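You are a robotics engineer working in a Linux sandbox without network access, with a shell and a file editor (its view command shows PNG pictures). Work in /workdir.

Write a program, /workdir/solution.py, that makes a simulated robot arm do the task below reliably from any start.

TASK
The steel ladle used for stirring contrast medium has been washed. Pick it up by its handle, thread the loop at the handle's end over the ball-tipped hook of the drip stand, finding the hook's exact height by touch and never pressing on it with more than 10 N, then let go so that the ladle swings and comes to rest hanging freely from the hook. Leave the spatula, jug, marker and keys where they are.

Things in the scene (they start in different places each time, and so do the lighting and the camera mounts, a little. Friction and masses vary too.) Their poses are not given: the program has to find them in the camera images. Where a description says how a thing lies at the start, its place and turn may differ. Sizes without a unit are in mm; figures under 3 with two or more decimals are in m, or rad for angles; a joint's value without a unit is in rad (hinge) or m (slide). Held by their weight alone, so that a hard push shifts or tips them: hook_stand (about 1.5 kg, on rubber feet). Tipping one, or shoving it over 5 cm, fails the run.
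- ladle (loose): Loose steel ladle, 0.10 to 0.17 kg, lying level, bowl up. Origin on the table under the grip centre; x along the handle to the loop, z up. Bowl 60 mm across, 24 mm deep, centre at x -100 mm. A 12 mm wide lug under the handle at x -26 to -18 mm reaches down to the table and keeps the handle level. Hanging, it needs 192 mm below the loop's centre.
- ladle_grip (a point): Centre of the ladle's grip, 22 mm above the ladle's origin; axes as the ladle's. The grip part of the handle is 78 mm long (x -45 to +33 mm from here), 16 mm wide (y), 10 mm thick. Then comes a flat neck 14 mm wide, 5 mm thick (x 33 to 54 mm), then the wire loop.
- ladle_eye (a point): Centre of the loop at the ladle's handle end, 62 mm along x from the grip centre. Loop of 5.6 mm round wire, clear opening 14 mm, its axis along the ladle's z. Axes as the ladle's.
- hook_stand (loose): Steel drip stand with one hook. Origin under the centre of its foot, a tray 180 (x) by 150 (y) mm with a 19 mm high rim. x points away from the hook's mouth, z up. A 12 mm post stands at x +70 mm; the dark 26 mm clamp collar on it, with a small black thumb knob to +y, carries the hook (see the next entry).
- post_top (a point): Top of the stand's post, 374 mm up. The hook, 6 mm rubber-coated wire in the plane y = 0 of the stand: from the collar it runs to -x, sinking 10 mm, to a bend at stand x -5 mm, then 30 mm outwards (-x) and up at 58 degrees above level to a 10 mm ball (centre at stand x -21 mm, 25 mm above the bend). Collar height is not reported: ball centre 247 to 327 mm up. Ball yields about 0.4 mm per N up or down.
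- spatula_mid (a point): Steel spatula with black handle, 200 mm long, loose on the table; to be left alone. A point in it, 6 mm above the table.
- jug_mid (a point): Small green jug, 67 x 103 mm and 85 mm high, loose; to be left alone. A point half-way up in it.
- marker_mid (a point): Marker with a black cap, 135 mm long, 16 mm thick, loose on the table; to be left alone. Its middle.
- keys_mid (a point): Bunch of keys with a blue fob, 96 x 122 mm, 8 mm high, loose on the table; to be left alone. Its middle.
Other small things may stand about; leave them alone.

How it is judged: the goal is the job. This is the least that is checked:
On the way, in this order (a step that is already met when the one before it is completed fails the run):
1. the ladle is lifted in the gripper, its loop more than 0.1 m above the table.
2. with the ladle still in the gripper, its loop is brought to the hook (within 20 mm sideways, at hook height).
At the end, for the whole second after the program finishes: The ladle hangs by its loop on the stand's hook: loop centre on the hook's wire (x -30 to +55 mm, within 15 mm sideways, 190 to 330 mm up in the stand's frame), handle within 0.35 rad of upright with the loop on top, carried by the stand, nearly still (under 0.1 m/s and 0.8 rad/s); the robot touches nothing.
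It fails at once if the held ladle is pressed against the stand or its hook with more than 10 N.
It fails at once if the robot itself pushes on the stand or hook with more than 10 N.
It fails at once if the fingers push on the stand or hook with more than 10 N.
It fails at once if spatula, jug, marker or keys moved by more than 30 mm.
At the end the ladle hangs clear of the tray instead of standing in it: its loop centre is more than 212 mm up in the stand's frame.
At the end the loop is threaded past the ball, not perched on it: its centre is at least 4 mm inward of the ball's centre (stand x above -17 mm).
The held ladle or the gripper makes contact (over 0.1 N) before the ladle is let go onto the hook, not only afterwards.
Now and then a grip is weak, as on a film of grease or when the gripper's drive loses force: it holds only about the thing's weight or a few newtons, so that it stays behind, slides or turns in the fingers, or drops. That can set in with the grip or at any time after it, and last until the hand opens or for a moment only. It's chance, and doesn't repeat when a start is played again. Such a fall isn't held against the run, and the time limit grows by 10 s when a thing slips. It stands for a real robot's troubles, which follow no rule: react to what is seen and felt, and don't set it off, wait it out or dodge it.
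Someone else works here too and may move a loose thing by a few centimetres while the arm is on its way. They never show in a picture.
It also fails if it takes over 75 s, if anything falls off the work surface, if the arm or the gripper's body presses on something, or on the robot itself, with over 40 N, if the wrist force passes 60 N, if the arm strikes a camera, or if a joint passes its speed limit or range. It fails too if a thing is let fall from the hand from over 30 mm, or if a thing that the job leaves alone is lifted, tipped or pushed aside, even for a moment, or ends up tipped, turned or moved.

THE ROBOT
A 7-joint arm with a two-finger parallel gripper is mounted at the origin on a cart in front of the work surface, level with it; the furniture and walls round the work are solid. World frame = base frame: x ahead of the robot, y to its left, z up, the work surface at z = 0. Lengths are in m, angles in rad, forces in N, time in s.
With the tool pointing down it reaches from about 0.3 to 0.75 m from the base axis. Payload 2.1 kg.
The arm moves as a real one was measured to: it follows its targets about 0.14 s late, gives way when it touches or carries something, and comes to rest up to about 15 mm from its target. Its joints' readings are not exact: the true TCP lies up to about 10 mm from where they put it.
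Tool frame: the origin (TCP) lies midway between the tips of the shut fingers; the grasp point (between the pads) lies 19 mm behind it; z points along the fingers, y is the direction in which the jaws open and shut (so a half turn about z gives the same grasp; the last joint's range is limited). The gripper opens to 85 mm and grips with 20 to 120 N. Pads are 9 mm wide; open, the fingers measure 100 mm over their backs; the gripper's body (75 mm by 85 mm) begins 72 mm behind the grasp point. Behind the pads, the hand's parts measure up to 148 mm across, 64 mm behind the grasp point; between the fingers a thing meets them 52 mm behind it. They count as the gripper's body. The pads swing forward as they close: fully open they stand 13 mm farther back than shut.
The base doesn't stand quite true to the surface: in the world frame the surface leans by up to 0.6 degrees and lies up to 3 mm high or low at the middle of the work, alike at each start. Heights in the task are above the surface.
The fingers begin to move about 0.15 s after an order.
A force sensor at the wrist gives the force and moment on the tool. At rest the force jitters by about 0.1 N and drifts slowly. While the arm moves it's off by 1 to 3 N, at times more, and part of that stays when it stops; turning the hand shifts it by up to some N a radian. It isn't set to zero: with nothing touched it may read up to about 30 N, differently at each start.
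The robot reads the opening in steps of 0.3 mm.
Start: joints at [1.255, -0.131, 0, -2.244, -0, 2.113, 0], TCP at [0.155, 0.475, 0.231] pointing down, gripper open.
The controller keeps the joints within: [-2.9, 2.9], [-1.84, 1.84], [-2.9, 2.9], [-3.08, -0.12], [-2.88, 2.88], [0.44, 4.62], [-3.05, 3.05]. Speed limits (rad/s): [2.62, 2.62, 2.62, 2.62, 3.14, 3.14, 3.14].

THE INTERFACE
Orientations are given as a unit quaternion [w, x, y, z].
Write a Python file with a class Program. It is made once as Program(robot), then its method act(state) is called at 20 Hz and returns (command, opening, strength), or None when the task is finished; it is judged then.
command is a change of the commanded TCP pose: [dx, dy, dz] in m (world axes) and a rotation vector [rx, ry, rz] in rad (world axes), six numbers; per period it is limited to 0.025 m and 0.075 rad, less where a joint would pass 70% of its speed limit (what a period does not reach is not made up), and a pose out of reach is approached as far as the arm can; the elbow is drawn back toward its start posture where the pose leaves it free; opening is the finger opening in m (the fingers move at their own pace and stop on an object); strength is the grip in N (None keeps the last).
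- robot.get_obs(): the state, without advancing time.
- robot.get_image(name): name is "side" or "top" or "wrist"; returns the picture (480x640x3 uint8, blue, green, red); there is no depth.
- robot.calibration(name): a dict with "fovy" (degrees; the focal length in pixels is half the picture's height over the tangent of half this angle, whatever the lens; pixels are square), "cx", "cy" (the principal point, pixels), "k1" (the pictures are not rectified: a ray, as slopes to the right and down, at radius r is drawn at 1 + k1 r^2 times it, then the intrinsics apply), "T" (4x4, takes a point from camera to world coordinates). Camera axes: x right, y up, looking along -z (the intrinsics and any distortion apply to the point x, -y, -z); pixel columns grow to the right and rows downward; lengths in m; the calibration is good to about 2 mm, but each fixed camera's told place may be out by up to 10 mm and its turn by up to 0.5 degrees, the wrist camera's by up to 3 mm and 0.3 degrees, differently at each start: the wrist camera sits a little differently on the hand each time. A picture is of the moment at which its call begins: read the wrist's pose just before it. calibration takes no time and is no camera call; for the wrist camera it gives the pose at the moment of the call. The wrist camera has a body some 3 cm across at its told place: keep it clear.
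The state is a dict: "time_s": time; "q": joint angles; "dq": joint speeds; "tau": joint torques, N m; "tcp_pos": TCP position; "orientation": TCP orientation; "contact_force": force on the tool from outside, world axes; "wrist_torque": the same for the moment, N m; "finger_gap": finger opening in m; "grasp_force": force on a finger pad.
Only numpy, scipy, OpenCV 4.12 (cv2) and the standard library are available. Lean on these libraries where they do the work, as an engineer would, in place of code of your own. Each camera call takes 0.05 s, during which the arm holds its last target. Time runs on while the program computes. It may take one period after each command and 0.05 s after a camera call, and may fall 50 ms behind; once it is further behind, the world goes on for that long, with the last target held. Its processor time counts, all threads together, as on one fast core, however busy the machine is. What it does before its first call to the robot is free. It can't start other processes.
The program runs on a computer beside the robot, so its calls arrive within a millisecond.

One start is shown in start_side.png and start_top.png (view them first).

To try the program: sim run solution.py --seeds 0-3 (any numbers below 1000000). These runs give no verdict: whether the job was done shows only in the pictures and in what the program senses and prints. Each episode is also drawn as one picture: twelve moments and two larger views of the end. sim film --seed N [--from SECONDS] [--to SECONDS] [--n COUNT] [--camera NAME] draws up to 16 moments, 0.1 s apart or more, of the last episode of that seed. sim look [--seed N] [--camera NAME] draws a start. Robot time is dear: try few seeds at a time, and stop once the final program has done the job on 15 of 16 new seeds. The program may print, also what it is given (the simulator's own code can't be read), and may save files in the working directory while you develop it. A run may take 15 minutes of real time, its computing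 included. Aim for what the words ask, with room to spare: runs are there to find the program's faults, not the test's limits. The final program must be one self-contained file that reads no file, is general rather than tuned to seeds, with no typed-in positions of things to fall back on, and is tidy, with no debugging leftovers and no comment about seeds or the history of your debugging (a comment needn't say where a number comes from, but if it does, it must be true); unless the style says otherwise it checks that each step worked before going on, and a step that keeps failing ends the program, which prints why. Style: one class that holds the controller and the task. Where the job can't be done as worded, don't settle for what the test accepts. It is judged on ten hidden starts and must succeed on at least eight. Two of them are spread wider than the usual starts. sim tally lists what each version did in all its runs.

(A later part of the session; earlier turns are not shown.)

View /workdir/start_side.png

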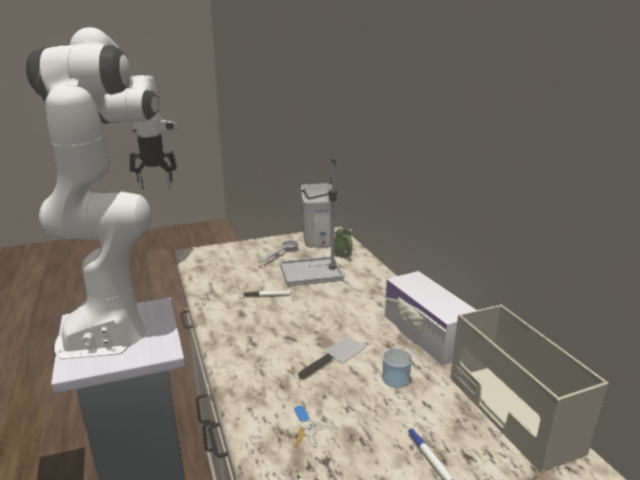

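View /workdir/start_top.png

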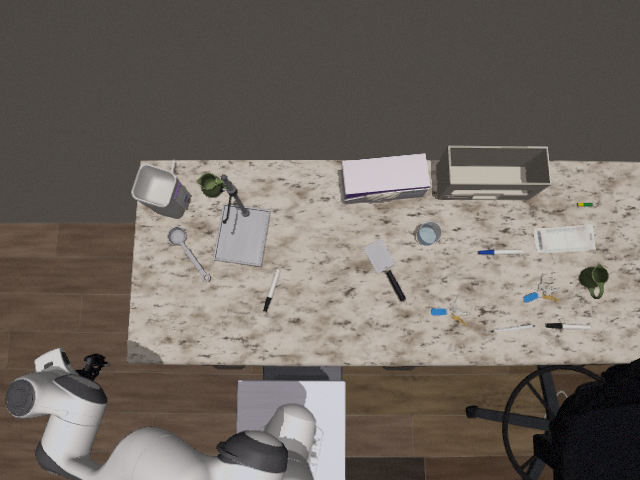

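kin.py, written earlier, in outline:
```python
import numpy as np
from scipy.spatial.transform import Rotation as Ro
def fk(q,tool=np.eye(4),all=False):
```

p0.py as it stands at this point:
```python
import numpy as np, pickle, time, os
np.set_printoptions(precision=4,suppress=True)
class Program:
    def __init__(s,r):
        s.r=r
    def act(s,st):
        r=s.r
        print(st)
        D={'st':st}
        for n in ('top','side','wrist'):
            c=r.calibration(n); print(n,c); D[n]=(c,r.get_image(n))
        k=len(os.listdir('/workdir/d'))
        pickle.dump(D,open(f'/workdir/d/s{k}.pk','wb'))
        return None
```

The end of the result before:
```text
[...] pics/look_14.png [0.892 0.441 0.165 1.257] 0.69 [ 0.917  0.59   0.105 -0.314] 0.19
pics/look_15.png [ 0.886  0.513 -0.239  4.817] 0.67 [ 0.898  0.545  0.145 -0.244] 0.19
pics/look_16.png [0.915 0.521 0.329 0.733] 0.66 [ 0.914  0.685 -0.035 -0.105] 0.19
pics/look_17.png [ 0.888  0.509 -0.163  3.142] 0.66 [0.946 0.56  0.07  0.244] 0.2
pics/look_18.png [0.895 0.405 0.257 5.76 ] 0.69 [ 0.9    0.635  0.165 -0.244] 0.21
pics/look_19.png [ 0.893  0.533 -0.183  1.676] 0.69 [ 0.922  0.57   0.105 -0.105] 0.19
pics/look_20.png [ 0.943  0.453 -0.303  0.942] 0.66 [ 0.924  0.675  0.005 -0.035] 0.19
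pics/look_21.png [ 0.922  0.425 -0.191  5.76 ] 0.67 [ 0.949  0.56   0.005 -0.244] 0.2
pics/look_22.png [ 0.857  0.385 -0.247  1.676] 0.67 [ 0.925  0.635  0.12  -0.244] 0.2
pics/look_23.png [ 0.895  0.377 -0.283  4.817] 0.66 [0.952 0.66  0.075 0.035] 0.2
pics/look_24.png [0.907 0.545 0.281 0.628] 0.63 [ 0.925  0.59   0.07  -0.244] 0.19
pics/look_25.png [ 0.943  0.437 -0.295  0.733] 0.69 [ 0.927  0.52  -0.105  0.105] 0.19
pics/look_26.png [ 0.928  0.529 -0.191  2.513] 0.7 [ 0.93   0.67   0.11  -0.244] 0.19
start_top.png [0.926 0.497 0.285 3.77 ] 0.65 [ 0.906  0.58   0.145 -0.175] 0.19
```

```bash
cd /workdir; (sed '/^if __name__/,$d' vis.py; cat <<'E'
import pickle,os
from scipy.spatial.transform import Rotation as Ro
np.set_printoptions(precision=4,suppress=True,linewidth=150)
def RR(az,pitch):
    return (Ro.from_euler('z',az)*Ro.from_euler('y',-pitch)).as_matrix()@np.diag([-1.,1,-1])
class Program:
    def __init__(s,r):
        s.r=r;s.g=s.task();s.log=[];s.im=[];s.op=.085;s.F=60
    def act(s,st):
        s.st=st
        if not s.log:
            s.p=np.array(st['tcp_pos']);s.az=st['q'][0]+np.pi;s.pi=0;s.R=RR(s.az,0)
        try: c=next(s.g)
        except StopIteration:
            k=len(os.listdir('/workdir/d'));pickle.dump((s.log,s.im),open(f'/workdir/d/e{k}.pk','wb'));print(k);return None
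        s.log.append((st,s.p.copy(),s.R.copy()))
        return c,s.op,s.F
    def wait(s,t):
        for i in range(int(t*20)): yield np.zeros(6)
    def go(s,p,az,pi,T=None,w=.5):
        p=np.array(p);p0,a0,i0=s.p.copy(),s.az,s.pi
        T=T or max(np.linalg.norm(p-p0)/.2,abs(az-a0)/.9,abs(pi-i0)/.6,.6);n=int(T*20)
        for i in range(1,n+1):
            u=.5-.5*np.cos(np.pi*i/n)
            pn=p0+u*(p-p0);s.az=a0+u*(az-a0);s.pi=i0+u*(pi-i0);R=RR(s.az,s.pi)
            c=np.r_[pn-s.p,Ro.from_matrix(R@s.R.T).as_rotvec()];s.p=pn;s.R=R
            yield c
        yield from s.wait(w)
        st=s.st;Rm=Ro.from_quat(st['orientation'],scalar_first=True).as_matrix()
        print(round(st['time_s'],2),'err',(st['tcp_pos']-s.p)*1e3,Ro.from_matrix(Rm@s.R.T).as_rotvec(),'q',st['q'].round(2),'F',st['contact_force'].round(1))
    def snap(s,n='wrist'):
        st=s.r.get_obs();c=s.r.calibration(n);i=s.r.get_image(n);s.im.append((n,c,i,st));return c,i
    def task(s):
        c,i=s.snap('top')
        L=match(c,i,ladle_sd,.022,np.radians(np.arange(0,360,6)),(.25,-.55),(.78,.55),.004,.145,.014)[0]
        S=match(c,i,tray_sd,.015,np.radians(np.arange(-90,90,4)),(.35,-.4),(.78,.45),.005,.14,.014)[0]
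        print(L,S)
        b=np.arctan2(L[2],L[1]);az=b+(L[3]-b)%(2*np.pi);al=np.radians(25)
        s.op=.05
        yield from s.go([.36,.3,.25],s.az,0,w=0)
        yield from s.go([L[1],L[2],.16],az,0)
        c,i=s.snap()
        L=match(c,i,ladle_sd,.024,L[3]+np.radians(np.arange(-8,8,1)),np.array(L[1:3])-.04,np.array(L[1:3])+.04,.001,.145,.01)[0];print(L)
        az=b+(L[3]-b)%(2*np.pi)
        g=np.array([L[1]-.018*np.cos(az),L[2]-.018*np.sin(az),.012])
        yield from s.go(g+[0,0,.06],az,-al)
        s.snap()
        off=s.p-s.st['tcp_pos']
        yield from s.go(g+off+[0,0,.01],az,-al)
        off=s.p-s.st['tcp_pos']
        yield from s.go(g+off,az,-al)
        s.snap()
        s.op=0;s.F=80
        yield from s.wait(1);s.snap();print(s.st)
        yield from s.go(g+[0,0,.06],az,-al);s.snap()
        yield from s.go(g+[0,0,.25],az,0);s.snap()
        ex=np.array([np.cos(S[3]),np.sin(S[3]),0]);B=np.array([S[1],S[2],0])-.021*ex
        b=np.arctan2(S[2],S[1]);az=b+(S[3]-b)%(2*np.pi);az=np.clip(az,b+.3,b+2*np.pi-.3);pi=np.radians(28)
        eye=np.array([-.075*np.cos(al),0,-.01-.075*np.sin(al)])
        for o,z in ((.09,.38),(.06,.37),(.06,.33),(.05,.33)):
            yield from s.go(B-o*ex+[0,0,z]-RR(az,pi)@eye,az,pi);s.snap()
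        for d in ([.002,0,0],[0,.002,0],[0,0,.002],[-.004,0,0],[0,-.004,0],[0,0,-.004]):
            yield from s.go(s.p+d,az,pi,T=.2,w=.6)
        s.snap('side')
E
) > e1.py; sim run e1.py --seeds 0-1
```

```text
seed 0: ran (28.22 s, 0.37 s of it while the program computed)
  peaks (forces smoothed over 0.04 s; joint_speed as a share of its limit): {'wrist_N': 3.76, 'joint_speed': 0.43}
  printed:
    (np.float32(0.901474), np.float64(0.4450000000000003), np.float64(0.20100000000000073), np.float64(1.2566370614359172)) (np.float32(0.929032), np.float64(0.5800000000000003), np.float64(-0.00499999999999956), np.float64(-0.3141592653589793))
    1.55 err [-3.1421  8.5982 -7.2006] [ 0.0063  0.0103 -0.0192] q [ 0.99 -0.23 -0.27 -2.31 -0.06  2.08 -0.48] F [  4.9   7.8 -14. ]
    5.5 err [-0.8833 -2.4403  1.2141] [-0.0119  0.002   0.0212] q [ 0.48 -0.07 -0.05 -2.37 -0.02  2.29  2.3 ] F [  2.8   1.8 -13.9]
    (np.float32(0.93657225), np.float64(0.4360000000000005), np.float64(0.2030000000000009), np.float64(1.2915436464758039))
    6.92 err [-1.8159  1.7564 -6.9726] [ 0.0222  0.0107 -0.0015] q [ 0.54  0.28  0.01 -2.17 -0.31  2.1   2.61] F [  2.9   2.2 -12.2]
    8.07 err [-4.0569 -0.5042 -2.9575] [0.0122 0.02   0.0014] q [ 0.57  0.37 -0.03 -2.17 -0.32  2.17  2.62] F [  3.4   2.3 -12.3]
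    9.17 err [-4.5679 -2.252   0.4575] [0.0106 0.0142 0.0056] q [ 0.6   0.39 -0.06 -2.17 -0.32  2.2   2.62] F [  3.1   2.  -12.4]
    {'time_s': 10.2167, 'q': array([ 0.6145,  0.3914, -0.0716, -2.1653, -0.3192,  2.2007,  2.6186]), 'dq': array([ 0.0132,  0.0007, -0.012 , -0.0006,  0.0002,  0.0002, -0.0001]), 'tau': array([  1.1018, -37.3687,  -0.9796,  18.0525,   0.3509,   1.4324,   0.272 ]), 'tcp_pos': array([0.4318, 0.1839, 0.0161]), 'orientation': array([-0.1744, -0.5919,  0.7769, -0.1253]), 'contact_force': array([  2.8519,   1.8217, -12.5639]), 'wrist_torque': array([ 0.9592, -0.301 ,  0.0283]), 'grasp_force': 80.99078196337359, 'finger_gap': 0.011776}
    11.37 err [ 6.7625  0.588  -6.1458] [-0.0022 -0.0127 -0.0026] q [ 0.63  0.3  -0.08 -2.15 -0.32  2.1   2.62] F [  2.7   1.9 -14.4]
    12.87 err [ 0.6424 -1.1256 -4.0974] [-0.0191  0.0057 -0.0083] q [ 0.55 -0.24 -0.13 -2.28 -0.05  2.03  2.31] F [  3.3   1.9 -15.3]
    18.57 err [ 2.71    1.7062 -7.5046] [-0.0056  0.0209 -0.0107] q [ 0.41 -0.71 -0.18 -2.69 -0.53  2.33 -2.27] F [  0.9   5.6 -16.6]
    19.72 err [-8.0159  0.9159 -8.1052] [ 0.0021  0.0096 -0.006 ] q [ 0.29 -0.64 -0.12 -2.69 -0.46  2.43 -2.35] F [  0.8   5.8 -16.4]
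    20.87 err [-3.7052  0.851  -4.6763] [-0.0034  0.0136 -0.0027] q [ 0.18 -0.57 -0.04 -2.74 -0.44  2.56 -2.36] F [  0.9   5.7 -16.9]
    22.02 err [-8.9139  0.6755 -6.6007] [ 0.0003  0.0095 -0.0069] q [ 0.13 -0.56  0.   -2.74 -0.4   2.59 -2.39] F [  1.    5.8 -17. ]
    22.87 err [-9.313   0.5057 -6.5099] [-0.0002  0.0092 -0.007 ] q [ 0.1  -0.55  0.03 -2.74 -0.37  2.6  -2.41] F [  1.3   6.  -16.9]
    23.67 err [-9.3295  0.3372 -6.4204] [-0.0007  0.0091 -0.0072] q [ 0.09 -0.55  0.05 -2.74 -0.35  2.6  -2.42] F [  0.6   5.5 -17.1]
    24.47 err [-8.4477  0.6597 -7.04  ] [ 0.0002  0.0086 -0.0066] q [ 0.07 -0.55  0.07 -2.74 -0.34  2.6  -2.43] F [  1.    5.4 -17.2]
    25.27 err [-4.7623  1.5249 -7.353 ] [ 0.0014  0.0105 -0.0059] q [ 0.06 -0.55  0.08 -2.74 -0.33  2.6  -2.44] F [  0.7   5.4 -17.3]
    26.07 err [-4.6622  1.4881 -7.5666] [ 0.0006  0.0135 -0.0066] q [ 0.05 -0.55  0.08 -2.74 -0.32  2.6  -2.45] F [  0.9   5.5 -16.3]
    26.87 err [-4.3433  1.0768 -3.3827] [-0.002   0.0122 -0.008 ] q [ 0.04 -0.55  0.09 -2.74 -0.31  2.6  -2.46] F [  0.5   5.3 -16.9]
    3
seed 1: ran (25.54 s, 0.34 s of it while the program computed)
  peaks (forces smoothed over 0.04 s; joint_speed as a share of its limit): {'wrist_N': 3.65, 'joint_speed': 0.32}
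  printed:
    (np.float32(0.88768864), np.float64(0.42100000000000026), np.float64(-0.2989999999999997), np.float64(0.6283185307179586)) (np.float32(0.9308445), np.float64(0.5150000000000002), np.float64(0.08500000000000052), np.float64(0.24434609527920614))
    1.54 err [-3.1423  8.5969 -7.1964] [ 0.0063  0.0104 -0.0192] q [ 0.99 -0.23 -0.27 -2.31 -0.06  2.08 -0.48] F [ 2.3 -8.4 -3.5]
    6.19 err [-5.7754  3.7713 -0.8647] [-0.0062  0.0077  0.0227] q [-0.41 -0.01 -0.2  -2.3  -0.02  2.29  1.89] F [-0.3 -3.8 -3.7]
    (np.float32(0.8729648), np.float64(0.4320000000000005), np.float64(-0.3099999999999995), np.float64(0.6806784082777885))
    7.59 err [ 1.0515  5.2781 -6.7353] [ 0.0202 -0.0094  0.0046] q [-0.35  0.33 -0.14 -2.13 -0.43  2.23  2.27] F [ 0.1 -3.6 -4.2]
    8.74 err [-2.637   6.8333 -2.5872] [0.0212 0.0031 0.0043] q [-0.35  0.41 -0.15 -2.13 -0.44  2.3   2.29] F [ 0.2 -3.5 -4.2]
    9.84 err [-4.0307  6.4083  0.1389] [0.0215 0.0011 0.0046] q [-0.35  0.44 -0.15 -2.12 -0.44  2.32  2.3 ] F [ 0.1 -3.4 -3.7]
    {'time_s': 10.8917, 'q': array([-0.3481,  0.4387, -0.1551, -2.1161, -0.4417,  2.3181,  2.2985]), 'dq': array([ 0.0052,  0.0008, -0.0053,  0.0001,  0.0001, -0.0002,  0.001 ]), 'tau': array([  0.2097, -38.6655,  -2.76  ,  18.3902,  -0.0912,   1.6376,   0.2201]), 'tcp_pos': array([ 0.4173, -0.3228,  0.0152]), 'orientation': array([-0.2007, -0.33  ,  0.9202, -0.0638]), 'contact_force': array([ 0.3193, -3.1687, -4.1986]), 'wrist_torque': array([ 0.4175, -0.6654,  0.0246]), 'grasp_force': 81.0258951166179, 'finger_gap': 0.011776}
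    12.04 err [ 4.4997 -2.2525 -6.2144] [-0.0054 -0.0069 -0.0081] q [-0.33  0.34 -0.16 -2.11 -0.44  2.22  2.3 ] F [ 0.8 -3.7 -5.7]
    13.54 err [ 0.0115  0.1057 -2.2424] [-0.0153  0.0072 -0.0052] q [-0.48 -0.08 -0.16 -2.11 -0.03  2.03  1.84] F [ 0.1 -3.6 -4.7]
    15.89 err [-0.2314 -4.5805 -6.3338] [-0.0144  0.0259  0.0116] q [-0.2  -0.99  0.15 -2.85  0.46  2.21  2.36] F [-0.9 -4.3 -5.1]
    17.04 err [-7.1357 -2.5554 -7.9583] [-0.0037  0.0057  0.007 ] q [-0.12 -0.9   0.12 -2.85  0.45  2.34  2.39] F [-0.8 -4.6 -4.6]
    18.19 err [-4.7092 -2.8568 -4.123 ] [-0.0056  0.0134 -0.    ] q [-0.07 -0.85  0.09 -2.91  0.44  2.46  2.4 ] F [-0.4 -4.4 -4.2]
    19.34 err [-8.4086 -2.8374 -6.4556] [-0.0035  0.0062  0.0032] q [-0.05 -0.82  0.08 -2.91  0.44  2.49  2.4 ] F [-0.4 -4.5 -4.6]
    20.19 err [-8.4745 -2.5373 -6.2909] [-0.0021  0.0046  0.0074] q [-0.03 -0.81  0.07 -2.91  0.43  2.5   2.4 ] F [-0.8 -4.6 -4.8]
    20.99 err [-8.2712 -2.4957 -5.9169] [-0.002   0.0047  0.0077] q [-0.02 -0.81  0.06 -2.91  0.42  2.5   2.42] F [-0.3 -4.8 -4.7]
    21.79 err [-7.8155 -2.5957 -6.6318] [-0.0024  0.0046  0.0073] q [-0.01 -0.81  0.05 -2.9   0.4   2.5   2.43] F [-0.3 -4.1 -4.5]
    22.59 err [-4.1245 -2.6378 -6.7057] [-0.003   0.0065  0.0069] q [-0.   -0.81  0.04 -2.9   0.39  2.5   2.44] F [-0.5 -4.3 -4.2]
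    23.39 err [-3.9682 -2.4823 -6.5686] [-0.0023  0.0066  0.0046] q [ 0.   -0.81  0.02 -2.9   0.37  2.5   2.44] F [-0.5 -4.1 -4.3]
    24.19 err [-4.116  -1.7719 -2.4515] [-0.      0.0066  0.0083] q [ 0.01 -0.81  0.02 -2.9   0.37  2.5   2.44] F [-0.5 -4.1 -4.4]
    2
seed 0 drawn, picture: /workdir/pics/film_4_0.png
seed 1 drawn, picture: /workdir/pics/film_4_1.png
2 run
```

```bash
cd /workdir; cat > show.py <<'E'
import pickle,sys,cv2,numpy as np
def grid(I,c=3,sc=1):
    I=list(I)
    while len(I)%c:I.append(np.zeros_like(I[0]))
    g=np.vstack([np.hstack(I[k:k+c]) for k in range(0,len(I),c)])
    return cv2.resize(g,None,fx=sc,fy=sc,interpolation=cv2.INTER_AREA)
E
python3 -c "
from show import *
for k,o in ((3,'m'),(2,'m2')):
  log,im=pickle.load(open(f'd/e{k}.pk','rb'))
  cv2.imwrite(o+'.png',grid([im[j][2] for j in (1,2,3,4,5,6,7,9,10)]))
"
```

View /workdir/m.png

View /workdir/m2.png

View /workdir/pics/film_4_0.png

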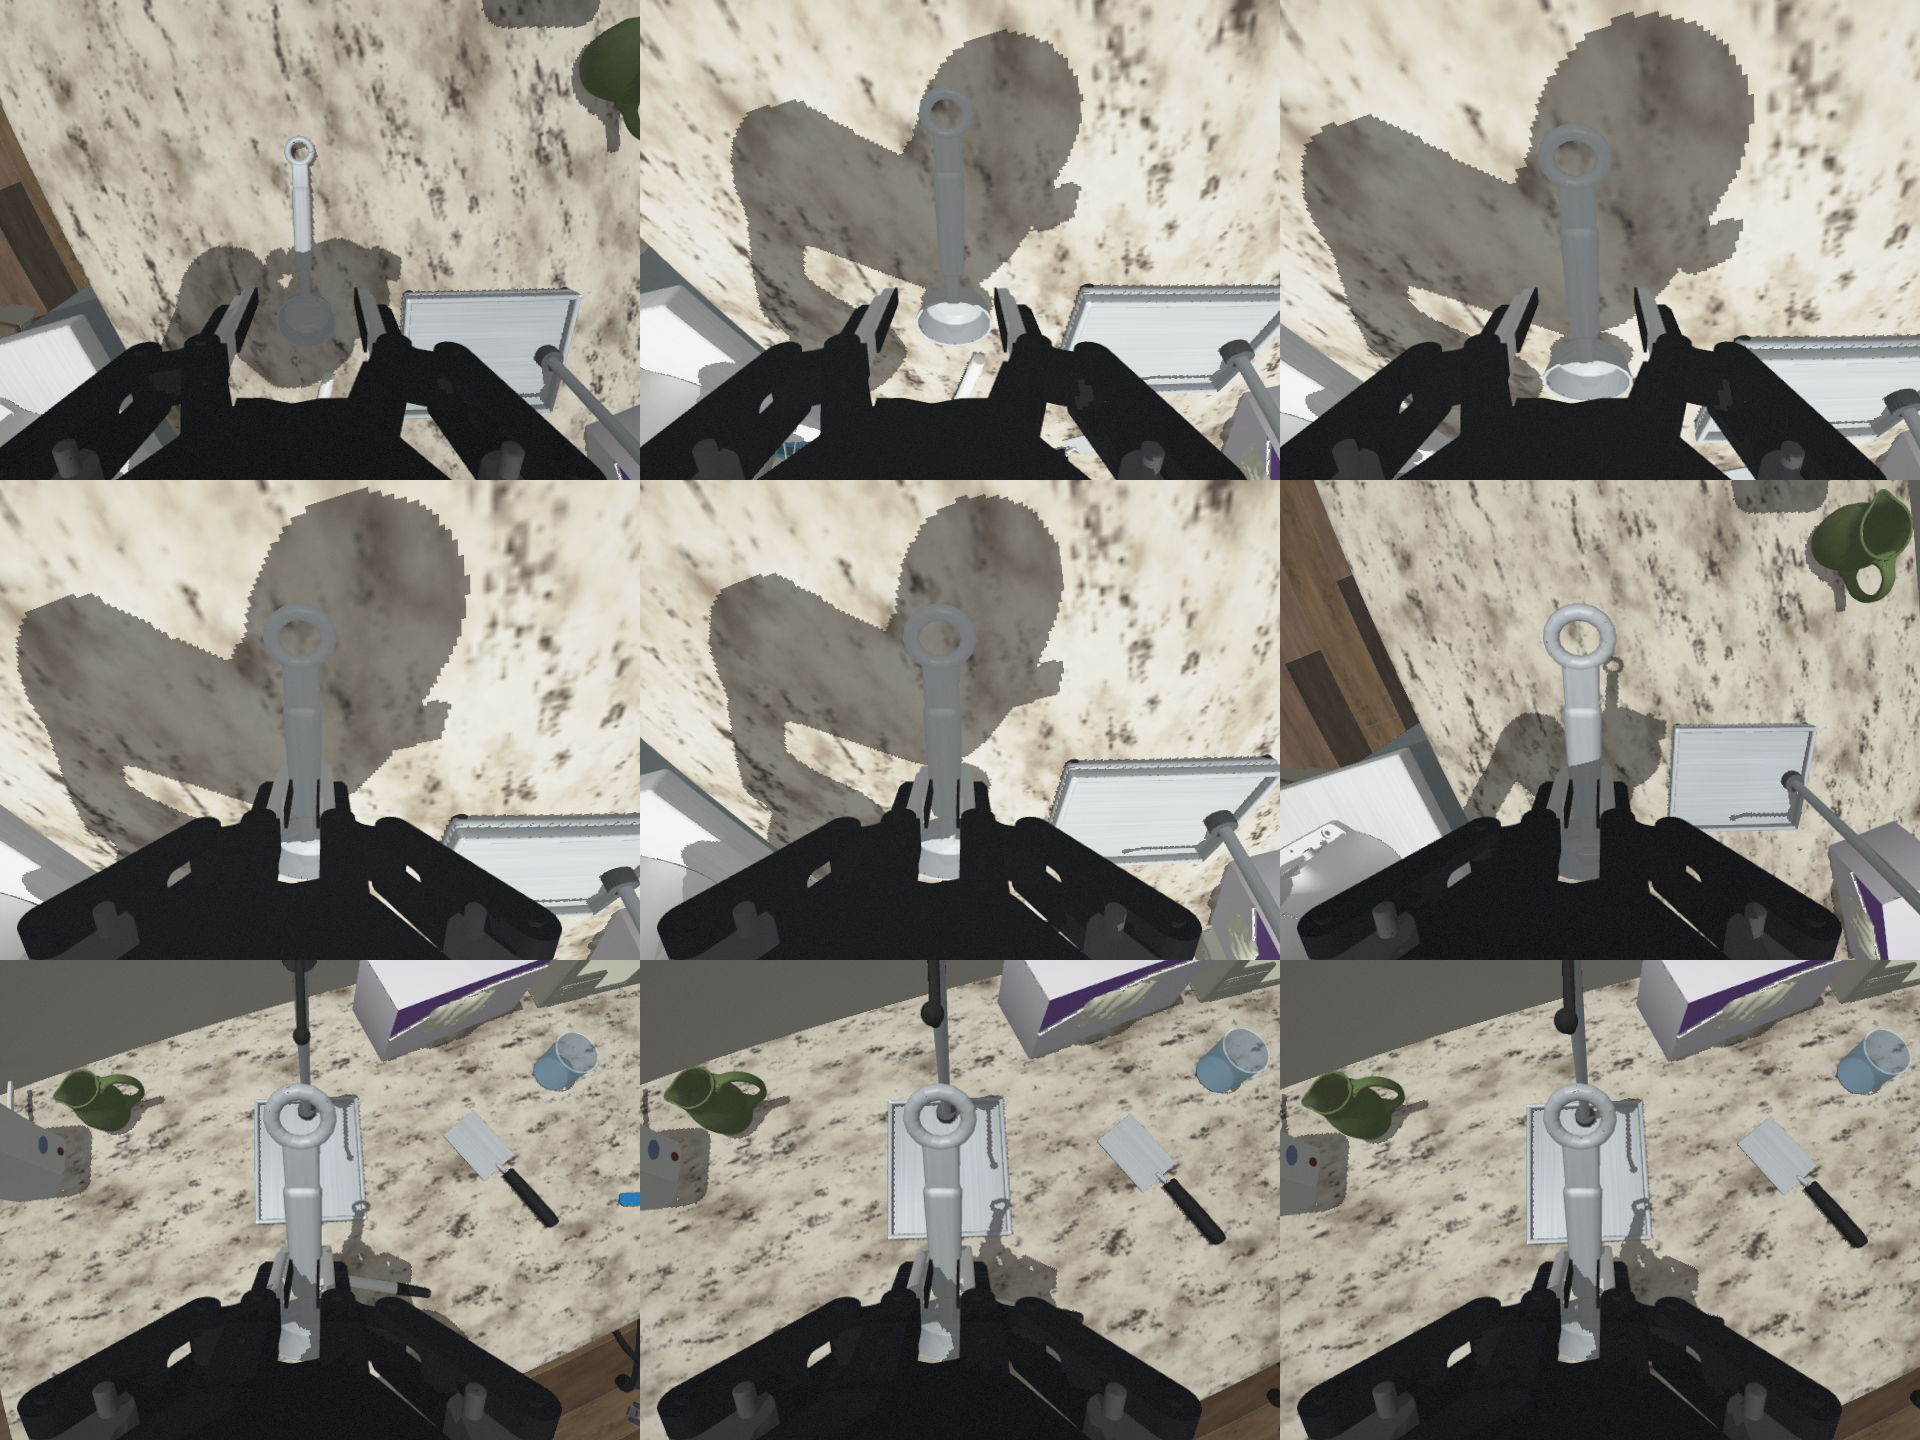

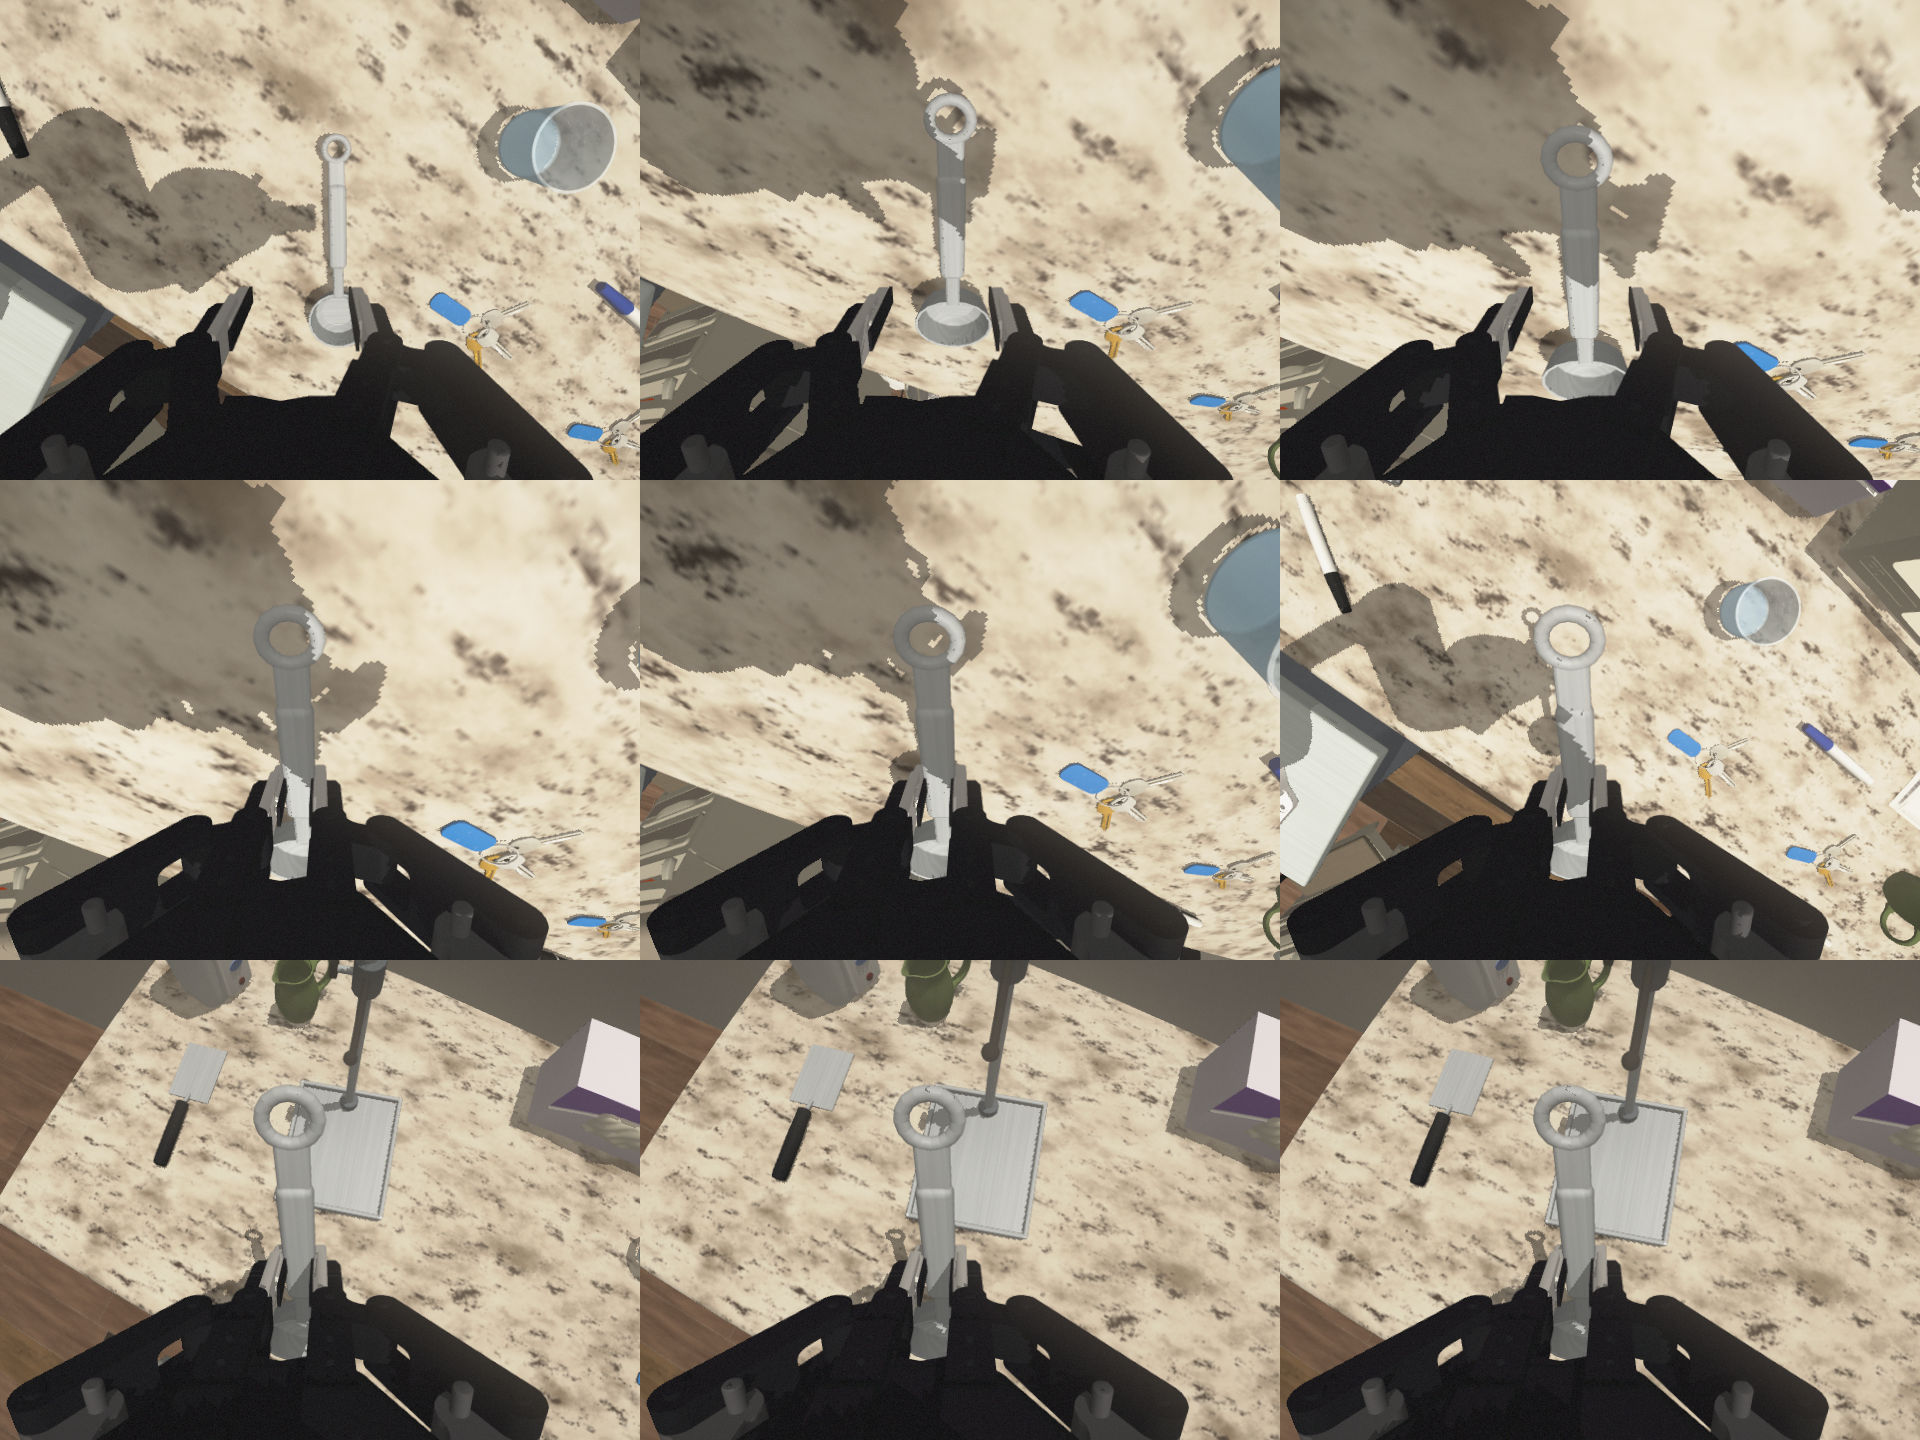

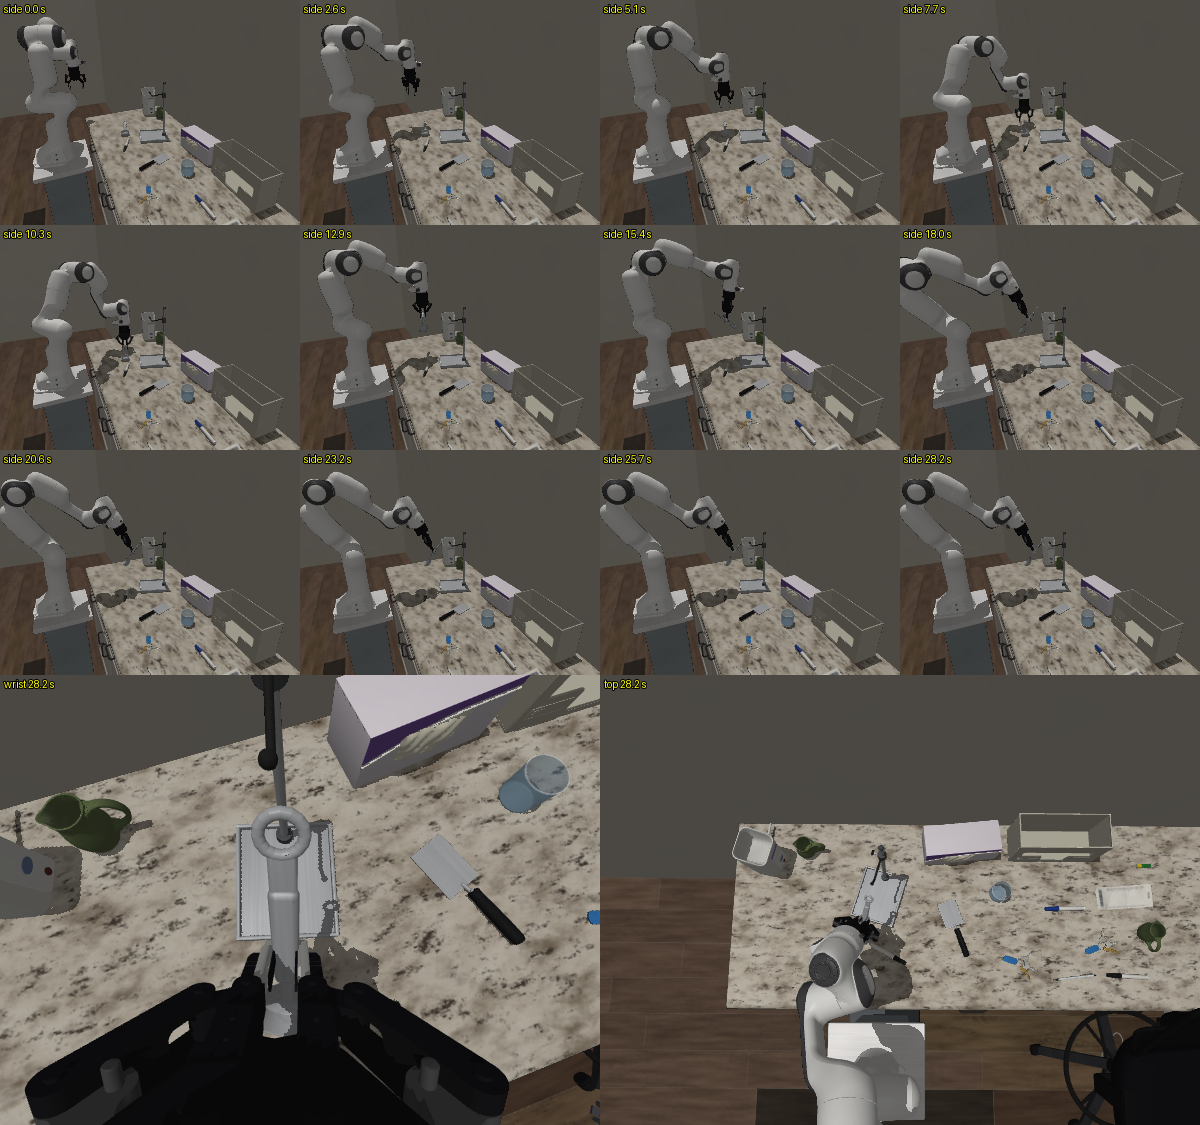

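```bash
cd /workdir; cat > an.py <<'E'
import pickle,numpy as np,sys
from kin import *
import matplotlib; matplotlib.use('Agg'); import matplotlib.pyplot as plt
fig,ax=plt.subplots(4,2,figsize=(18,13))
for c,k in enumerate((3,2)):
    log,im=pickle.load(open(f'd/e{k}.pk','rb'))
    t=np.array([l[0]['time_s'] for l in log]);P=np.array([l[0]['tcp_pos'] for l in log]);C=np.array([l[1] for l in log])
    F=np.array([l[0]['contact_force'] for l in log]);M=np.array([l[0]['wrist_torque'] for l in log]);Q=np.array([l[0]['q'] for l in log])
    R=Ro.from_quat([l[0]['orientation'] for l in log],scalar_first=True).as_matrix()
    ax[0,c].plot(t[4:],(P[4:]-C[:-4])*1e3);ax[1,c].plot(t,F-F[0]);ax[3,c].plot(t,Q)
    held=t>(10.8 if c==0 else 11.5)
    A=np.concatenate([R,np.tile(np.eye(3),(len(t),1,1)),held[:,None,None]*np.array([0,0,1.])[None,:,None]],2)
    x=np.linalg.lstsq(A.reshape(-1,7),F.ravel(),rcond=None)[0];print(x);ax[2,c].plot(t,F-A@x)
    print(np.abs([fk(q,TOOL)[:3,3]-p for q,p in zip(Q,P)]).max(0))
    for i in list(range(len(t)-100,len(t),20))+[195]:
        q=Q[i];T,Ts=fk(q,TOOL,True)
        J=np.array([np.r_[np.cross(t_[:3,2],T[:3,3]-t_[:3,3]),t_[:3,2]] for t_ in Ts]).T
        n=np.linalg.svd(J)[2][-1];print(n,(n*(q0-q)),round(n@(q0-q),3),round(n@(Q[i+5]-Q[i-5])/.5,3))
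plt.savefig('m.png')
E
python3 an.py
```

View /workdir/m.png

```text
Traceback (most recent call last):
  File "/workdir/an.py", line 3, in <module>
    import matplotlib; matplotlib.use('Agg'); import matplotlib.pyplot as plt
    ^^^^^^^^^^^^^^^^^
ModuleNotFoundError: No module named 'matplotlib'
```

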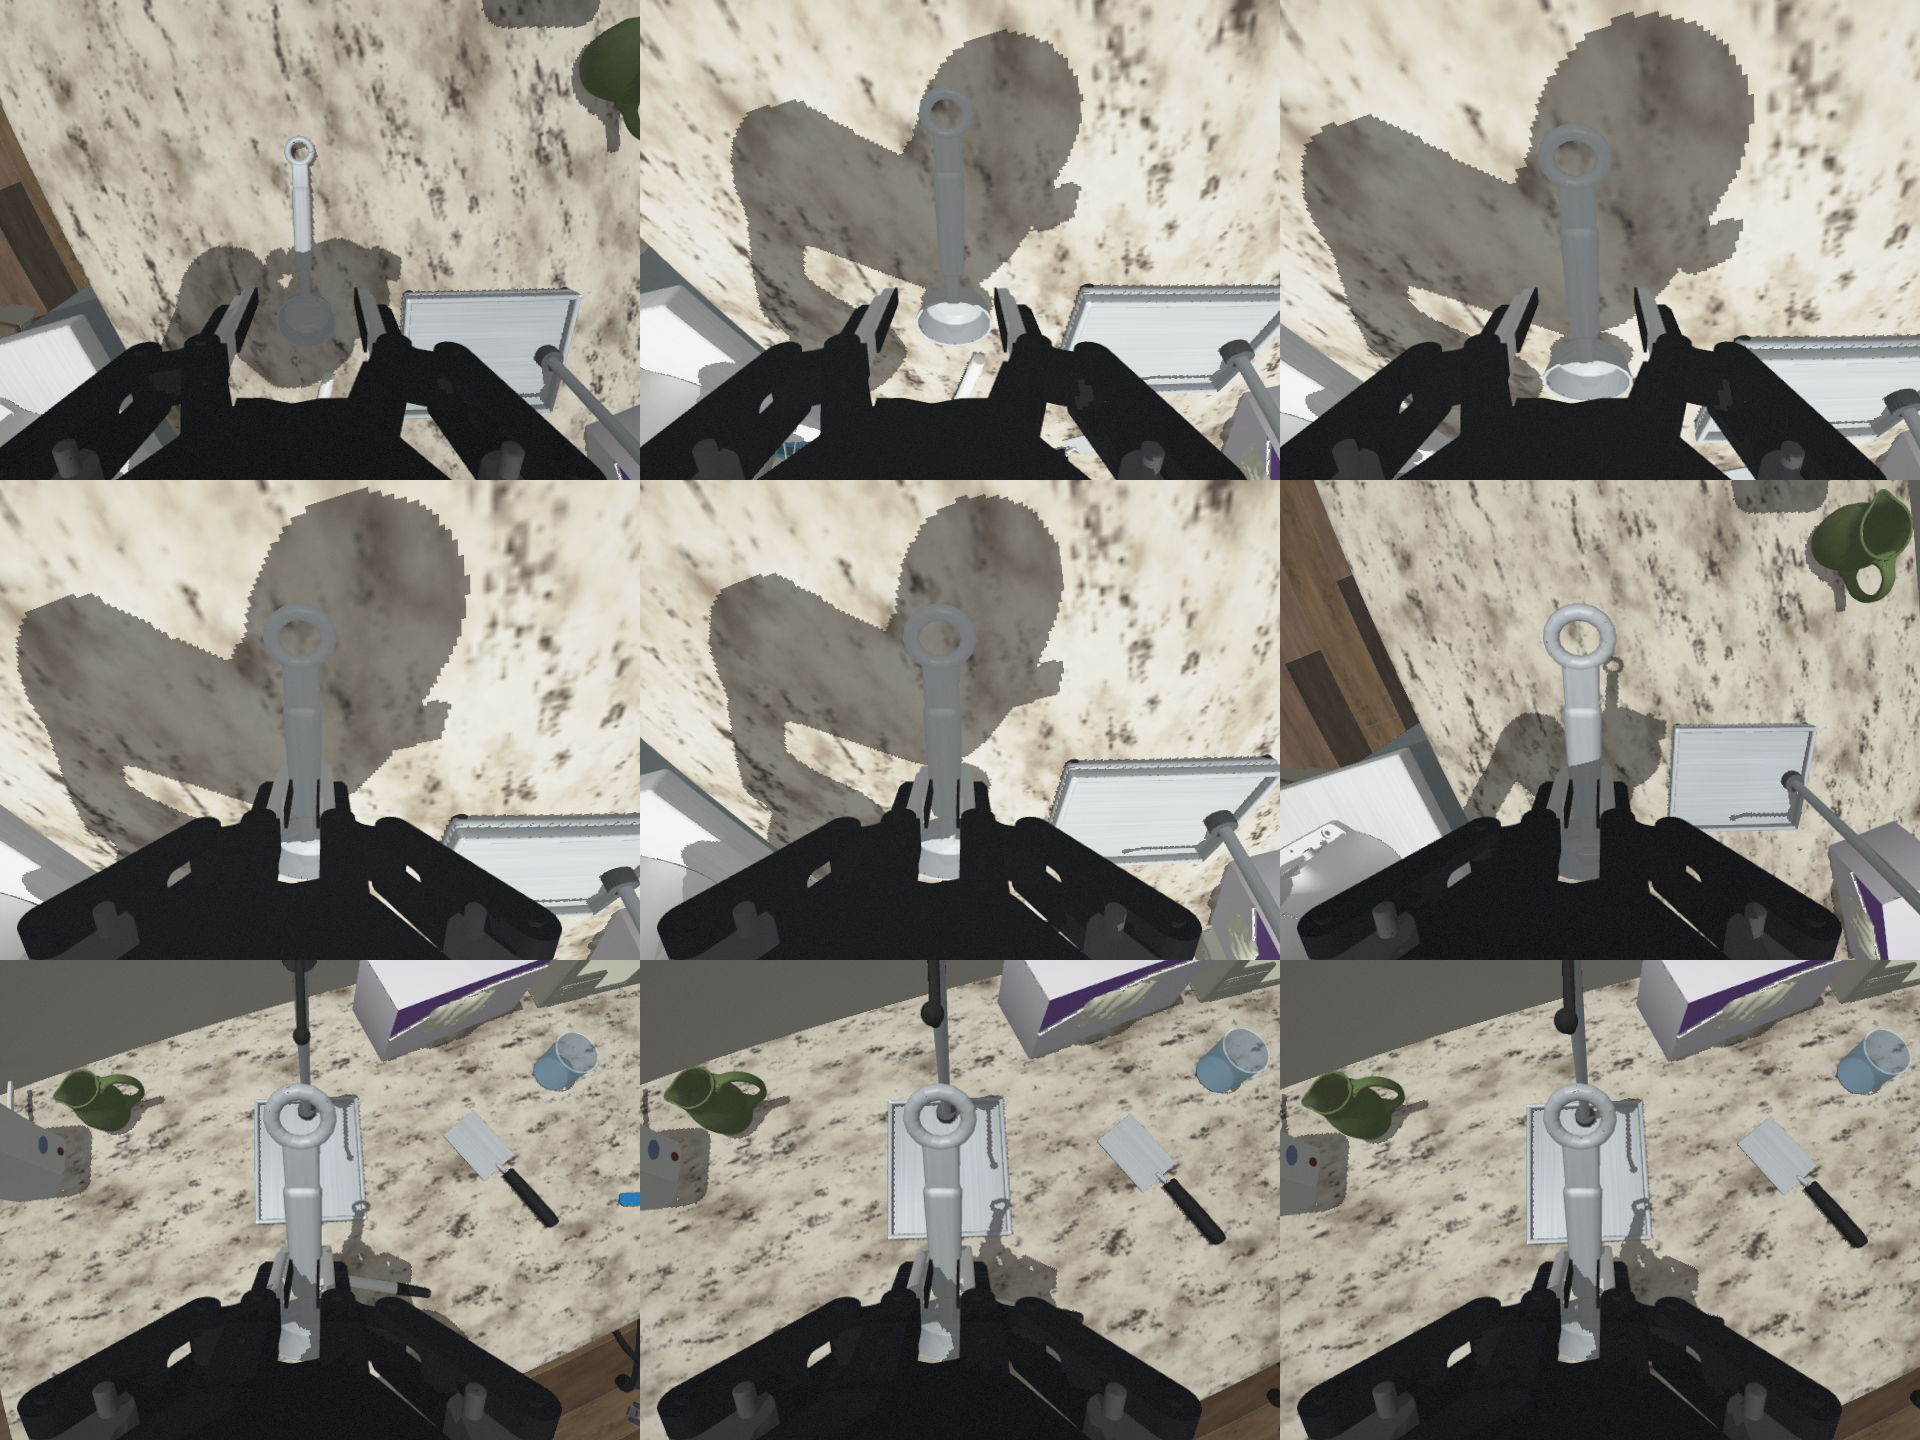

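```bash
cd /workdir; cat >> show.py <<'E'
def plot(t,Y,title='',W=800,H=250):
    Y=np.asarray(Y).reshape(len(t),-1);I=np.full((H,W,3),255,np.uint8);lo,hi=Y.min(),Y.max()+1e-9
    cols=[(0,0,255),(0,160,0),(255,0,0),(0,0,0),(200,0,200),(200,200,0),(0,150,255)]
    X=40+(t-t[0])/(t[-1]-t[0])*(W-45);fy=lambda v:H-15-(v-lo)/(hi-lo)*(H-30)
    st=10**np.floor(np.log10((hi-lo)/2.5));st*=1 if (hi-lo)/st<10 else 2
    for v in np.arange(np.ceil(lo/st)*st,hi,st):
        cv2.line(I,(40,int(fy(v))),(W,int(fy(v))),(220,)*3);cv2.putText(I,f'{v:.3g}',(0,int(fy(v))+4),0,.35,(0,0,0))
    for v in np.arange(np.ceil(t[0]),t[-1],1 if t[-1]-t[0]<30 else 2):
        x=int(np.interp(v,t,X));cv2.line(I,(x,0),(x,H-12),(230,)*3);cv2.putText(I,f'{v:.0f}',(x-5,H-2),0,.35,(0,0,0))
    for k in range(Y.shape[1]):cv2.polylines(I,[np.c_[X,fy(Y[:,k])].astype(np.int32)],False,cols[k],1,cv2.LINE_AA)
    cv2.putText(I,title,(50,12),0,.45,(0,0,0));return I
E
sed -i 's/^import matplotlib.*/from show import */; s/^fig,ax.*/PL=[]/; s/ax\[.,c\].plot(\([^;]*\))\(;\|$\)/PL.append(plot(\1))\2/g; s/^plt.savefig.*/cv2.imwrite("m.png",np.hstack([np.vstack(PL[:4]),np.vstack(PL[4:])]))/' an.py; python3 an.py
```

View /workdir/m.png

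```text
[  3.295  -0.385   0.288   3.58    5.133 -13.608  -1.568]
[0. 0. 0.]
[ 0.532  0.009 -0.554  0.036 -0.513 -0.11   0.365] [ 0.595  0.004 -0.002  0.018 -0.207  0.052  0.872] 1.332 -0.078
[ 0.528  0.018 -0.553  0.034 -0.518 -0.101  0.369] [ 0.608  0.008  0.017  0.017 -0.193  0.049  0.889] 1.394 -0.052
[ 0.524  0.026 -0.551  0.032 -0.522 -0.094  0.372] [ 0.615  0.011  0.033  0.016 -0.182  0.046  0.901] 1.438 -0.037
[ 0.522  0.029 -0.55   0.031 -0.525 -0.089  0.374] [ 0.619  0.012  0.041  0.015 -0.173  0.043  0.91 ] 1.468 -0.024
[ 0.521  0.031 -0.549  0.03  -0.526 -0.086  0.375] [ 0.626  0.013  0.045  0.015 -0.168  0.042  0.92 ] 1.492 -0.014
[-0.653 -0.014  0.658  0.018 -0.301 -0.072  0.212] [-0.417  0.008  0.047 -0.001 -0.096  0.006 -0.555] -1.008 -0.014
[-1.18   1.651 -1.702 -0.047 -5.911 -5.307 -1.195]
[0. 0. 0.]
[-0.465 -0.014  0.501  0.044  0.583 -0.148 -0.411] [-0.607 -0.01  -0.044  0.029 -0.256  0.056  0.987] 0.156 -0.018
[-0.464 -0.009  0.501  0.043  0.584 -0.144 -0.412] [-0.598 -0.006 -0.036  0.029 -0.251  0.055  0.989] 0.183 -0.031
[ 0.461  0.005 -0.5   -0.042 -0.588  0.137  0.414] [ 0.586  0.003  0.03  -0.028  0.242 -0.053 -1.003] -0.223 0.032
[ 0.459  0.001 -0.5   -0.04  -0.59   0.131  0.416] [ 0.578  0.001  0.023 -0.026  0.231 -0.051 -1.014] -0.258 0.024
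[ 0.457 -0.005 -0.499 -0.038 -0.592  0.125  0.418] [ 0.573 -0.003  0.013 -0.025  0.222 -0.049 -1.019] -0.288 0.014
[ 0.63   0.036 -0.641 -0.027  0.353  0.105 -0.234] [ 1.012 -0.02  -0.097  0.003  0.156 -0.022  0.538] 1.57 0.003
```

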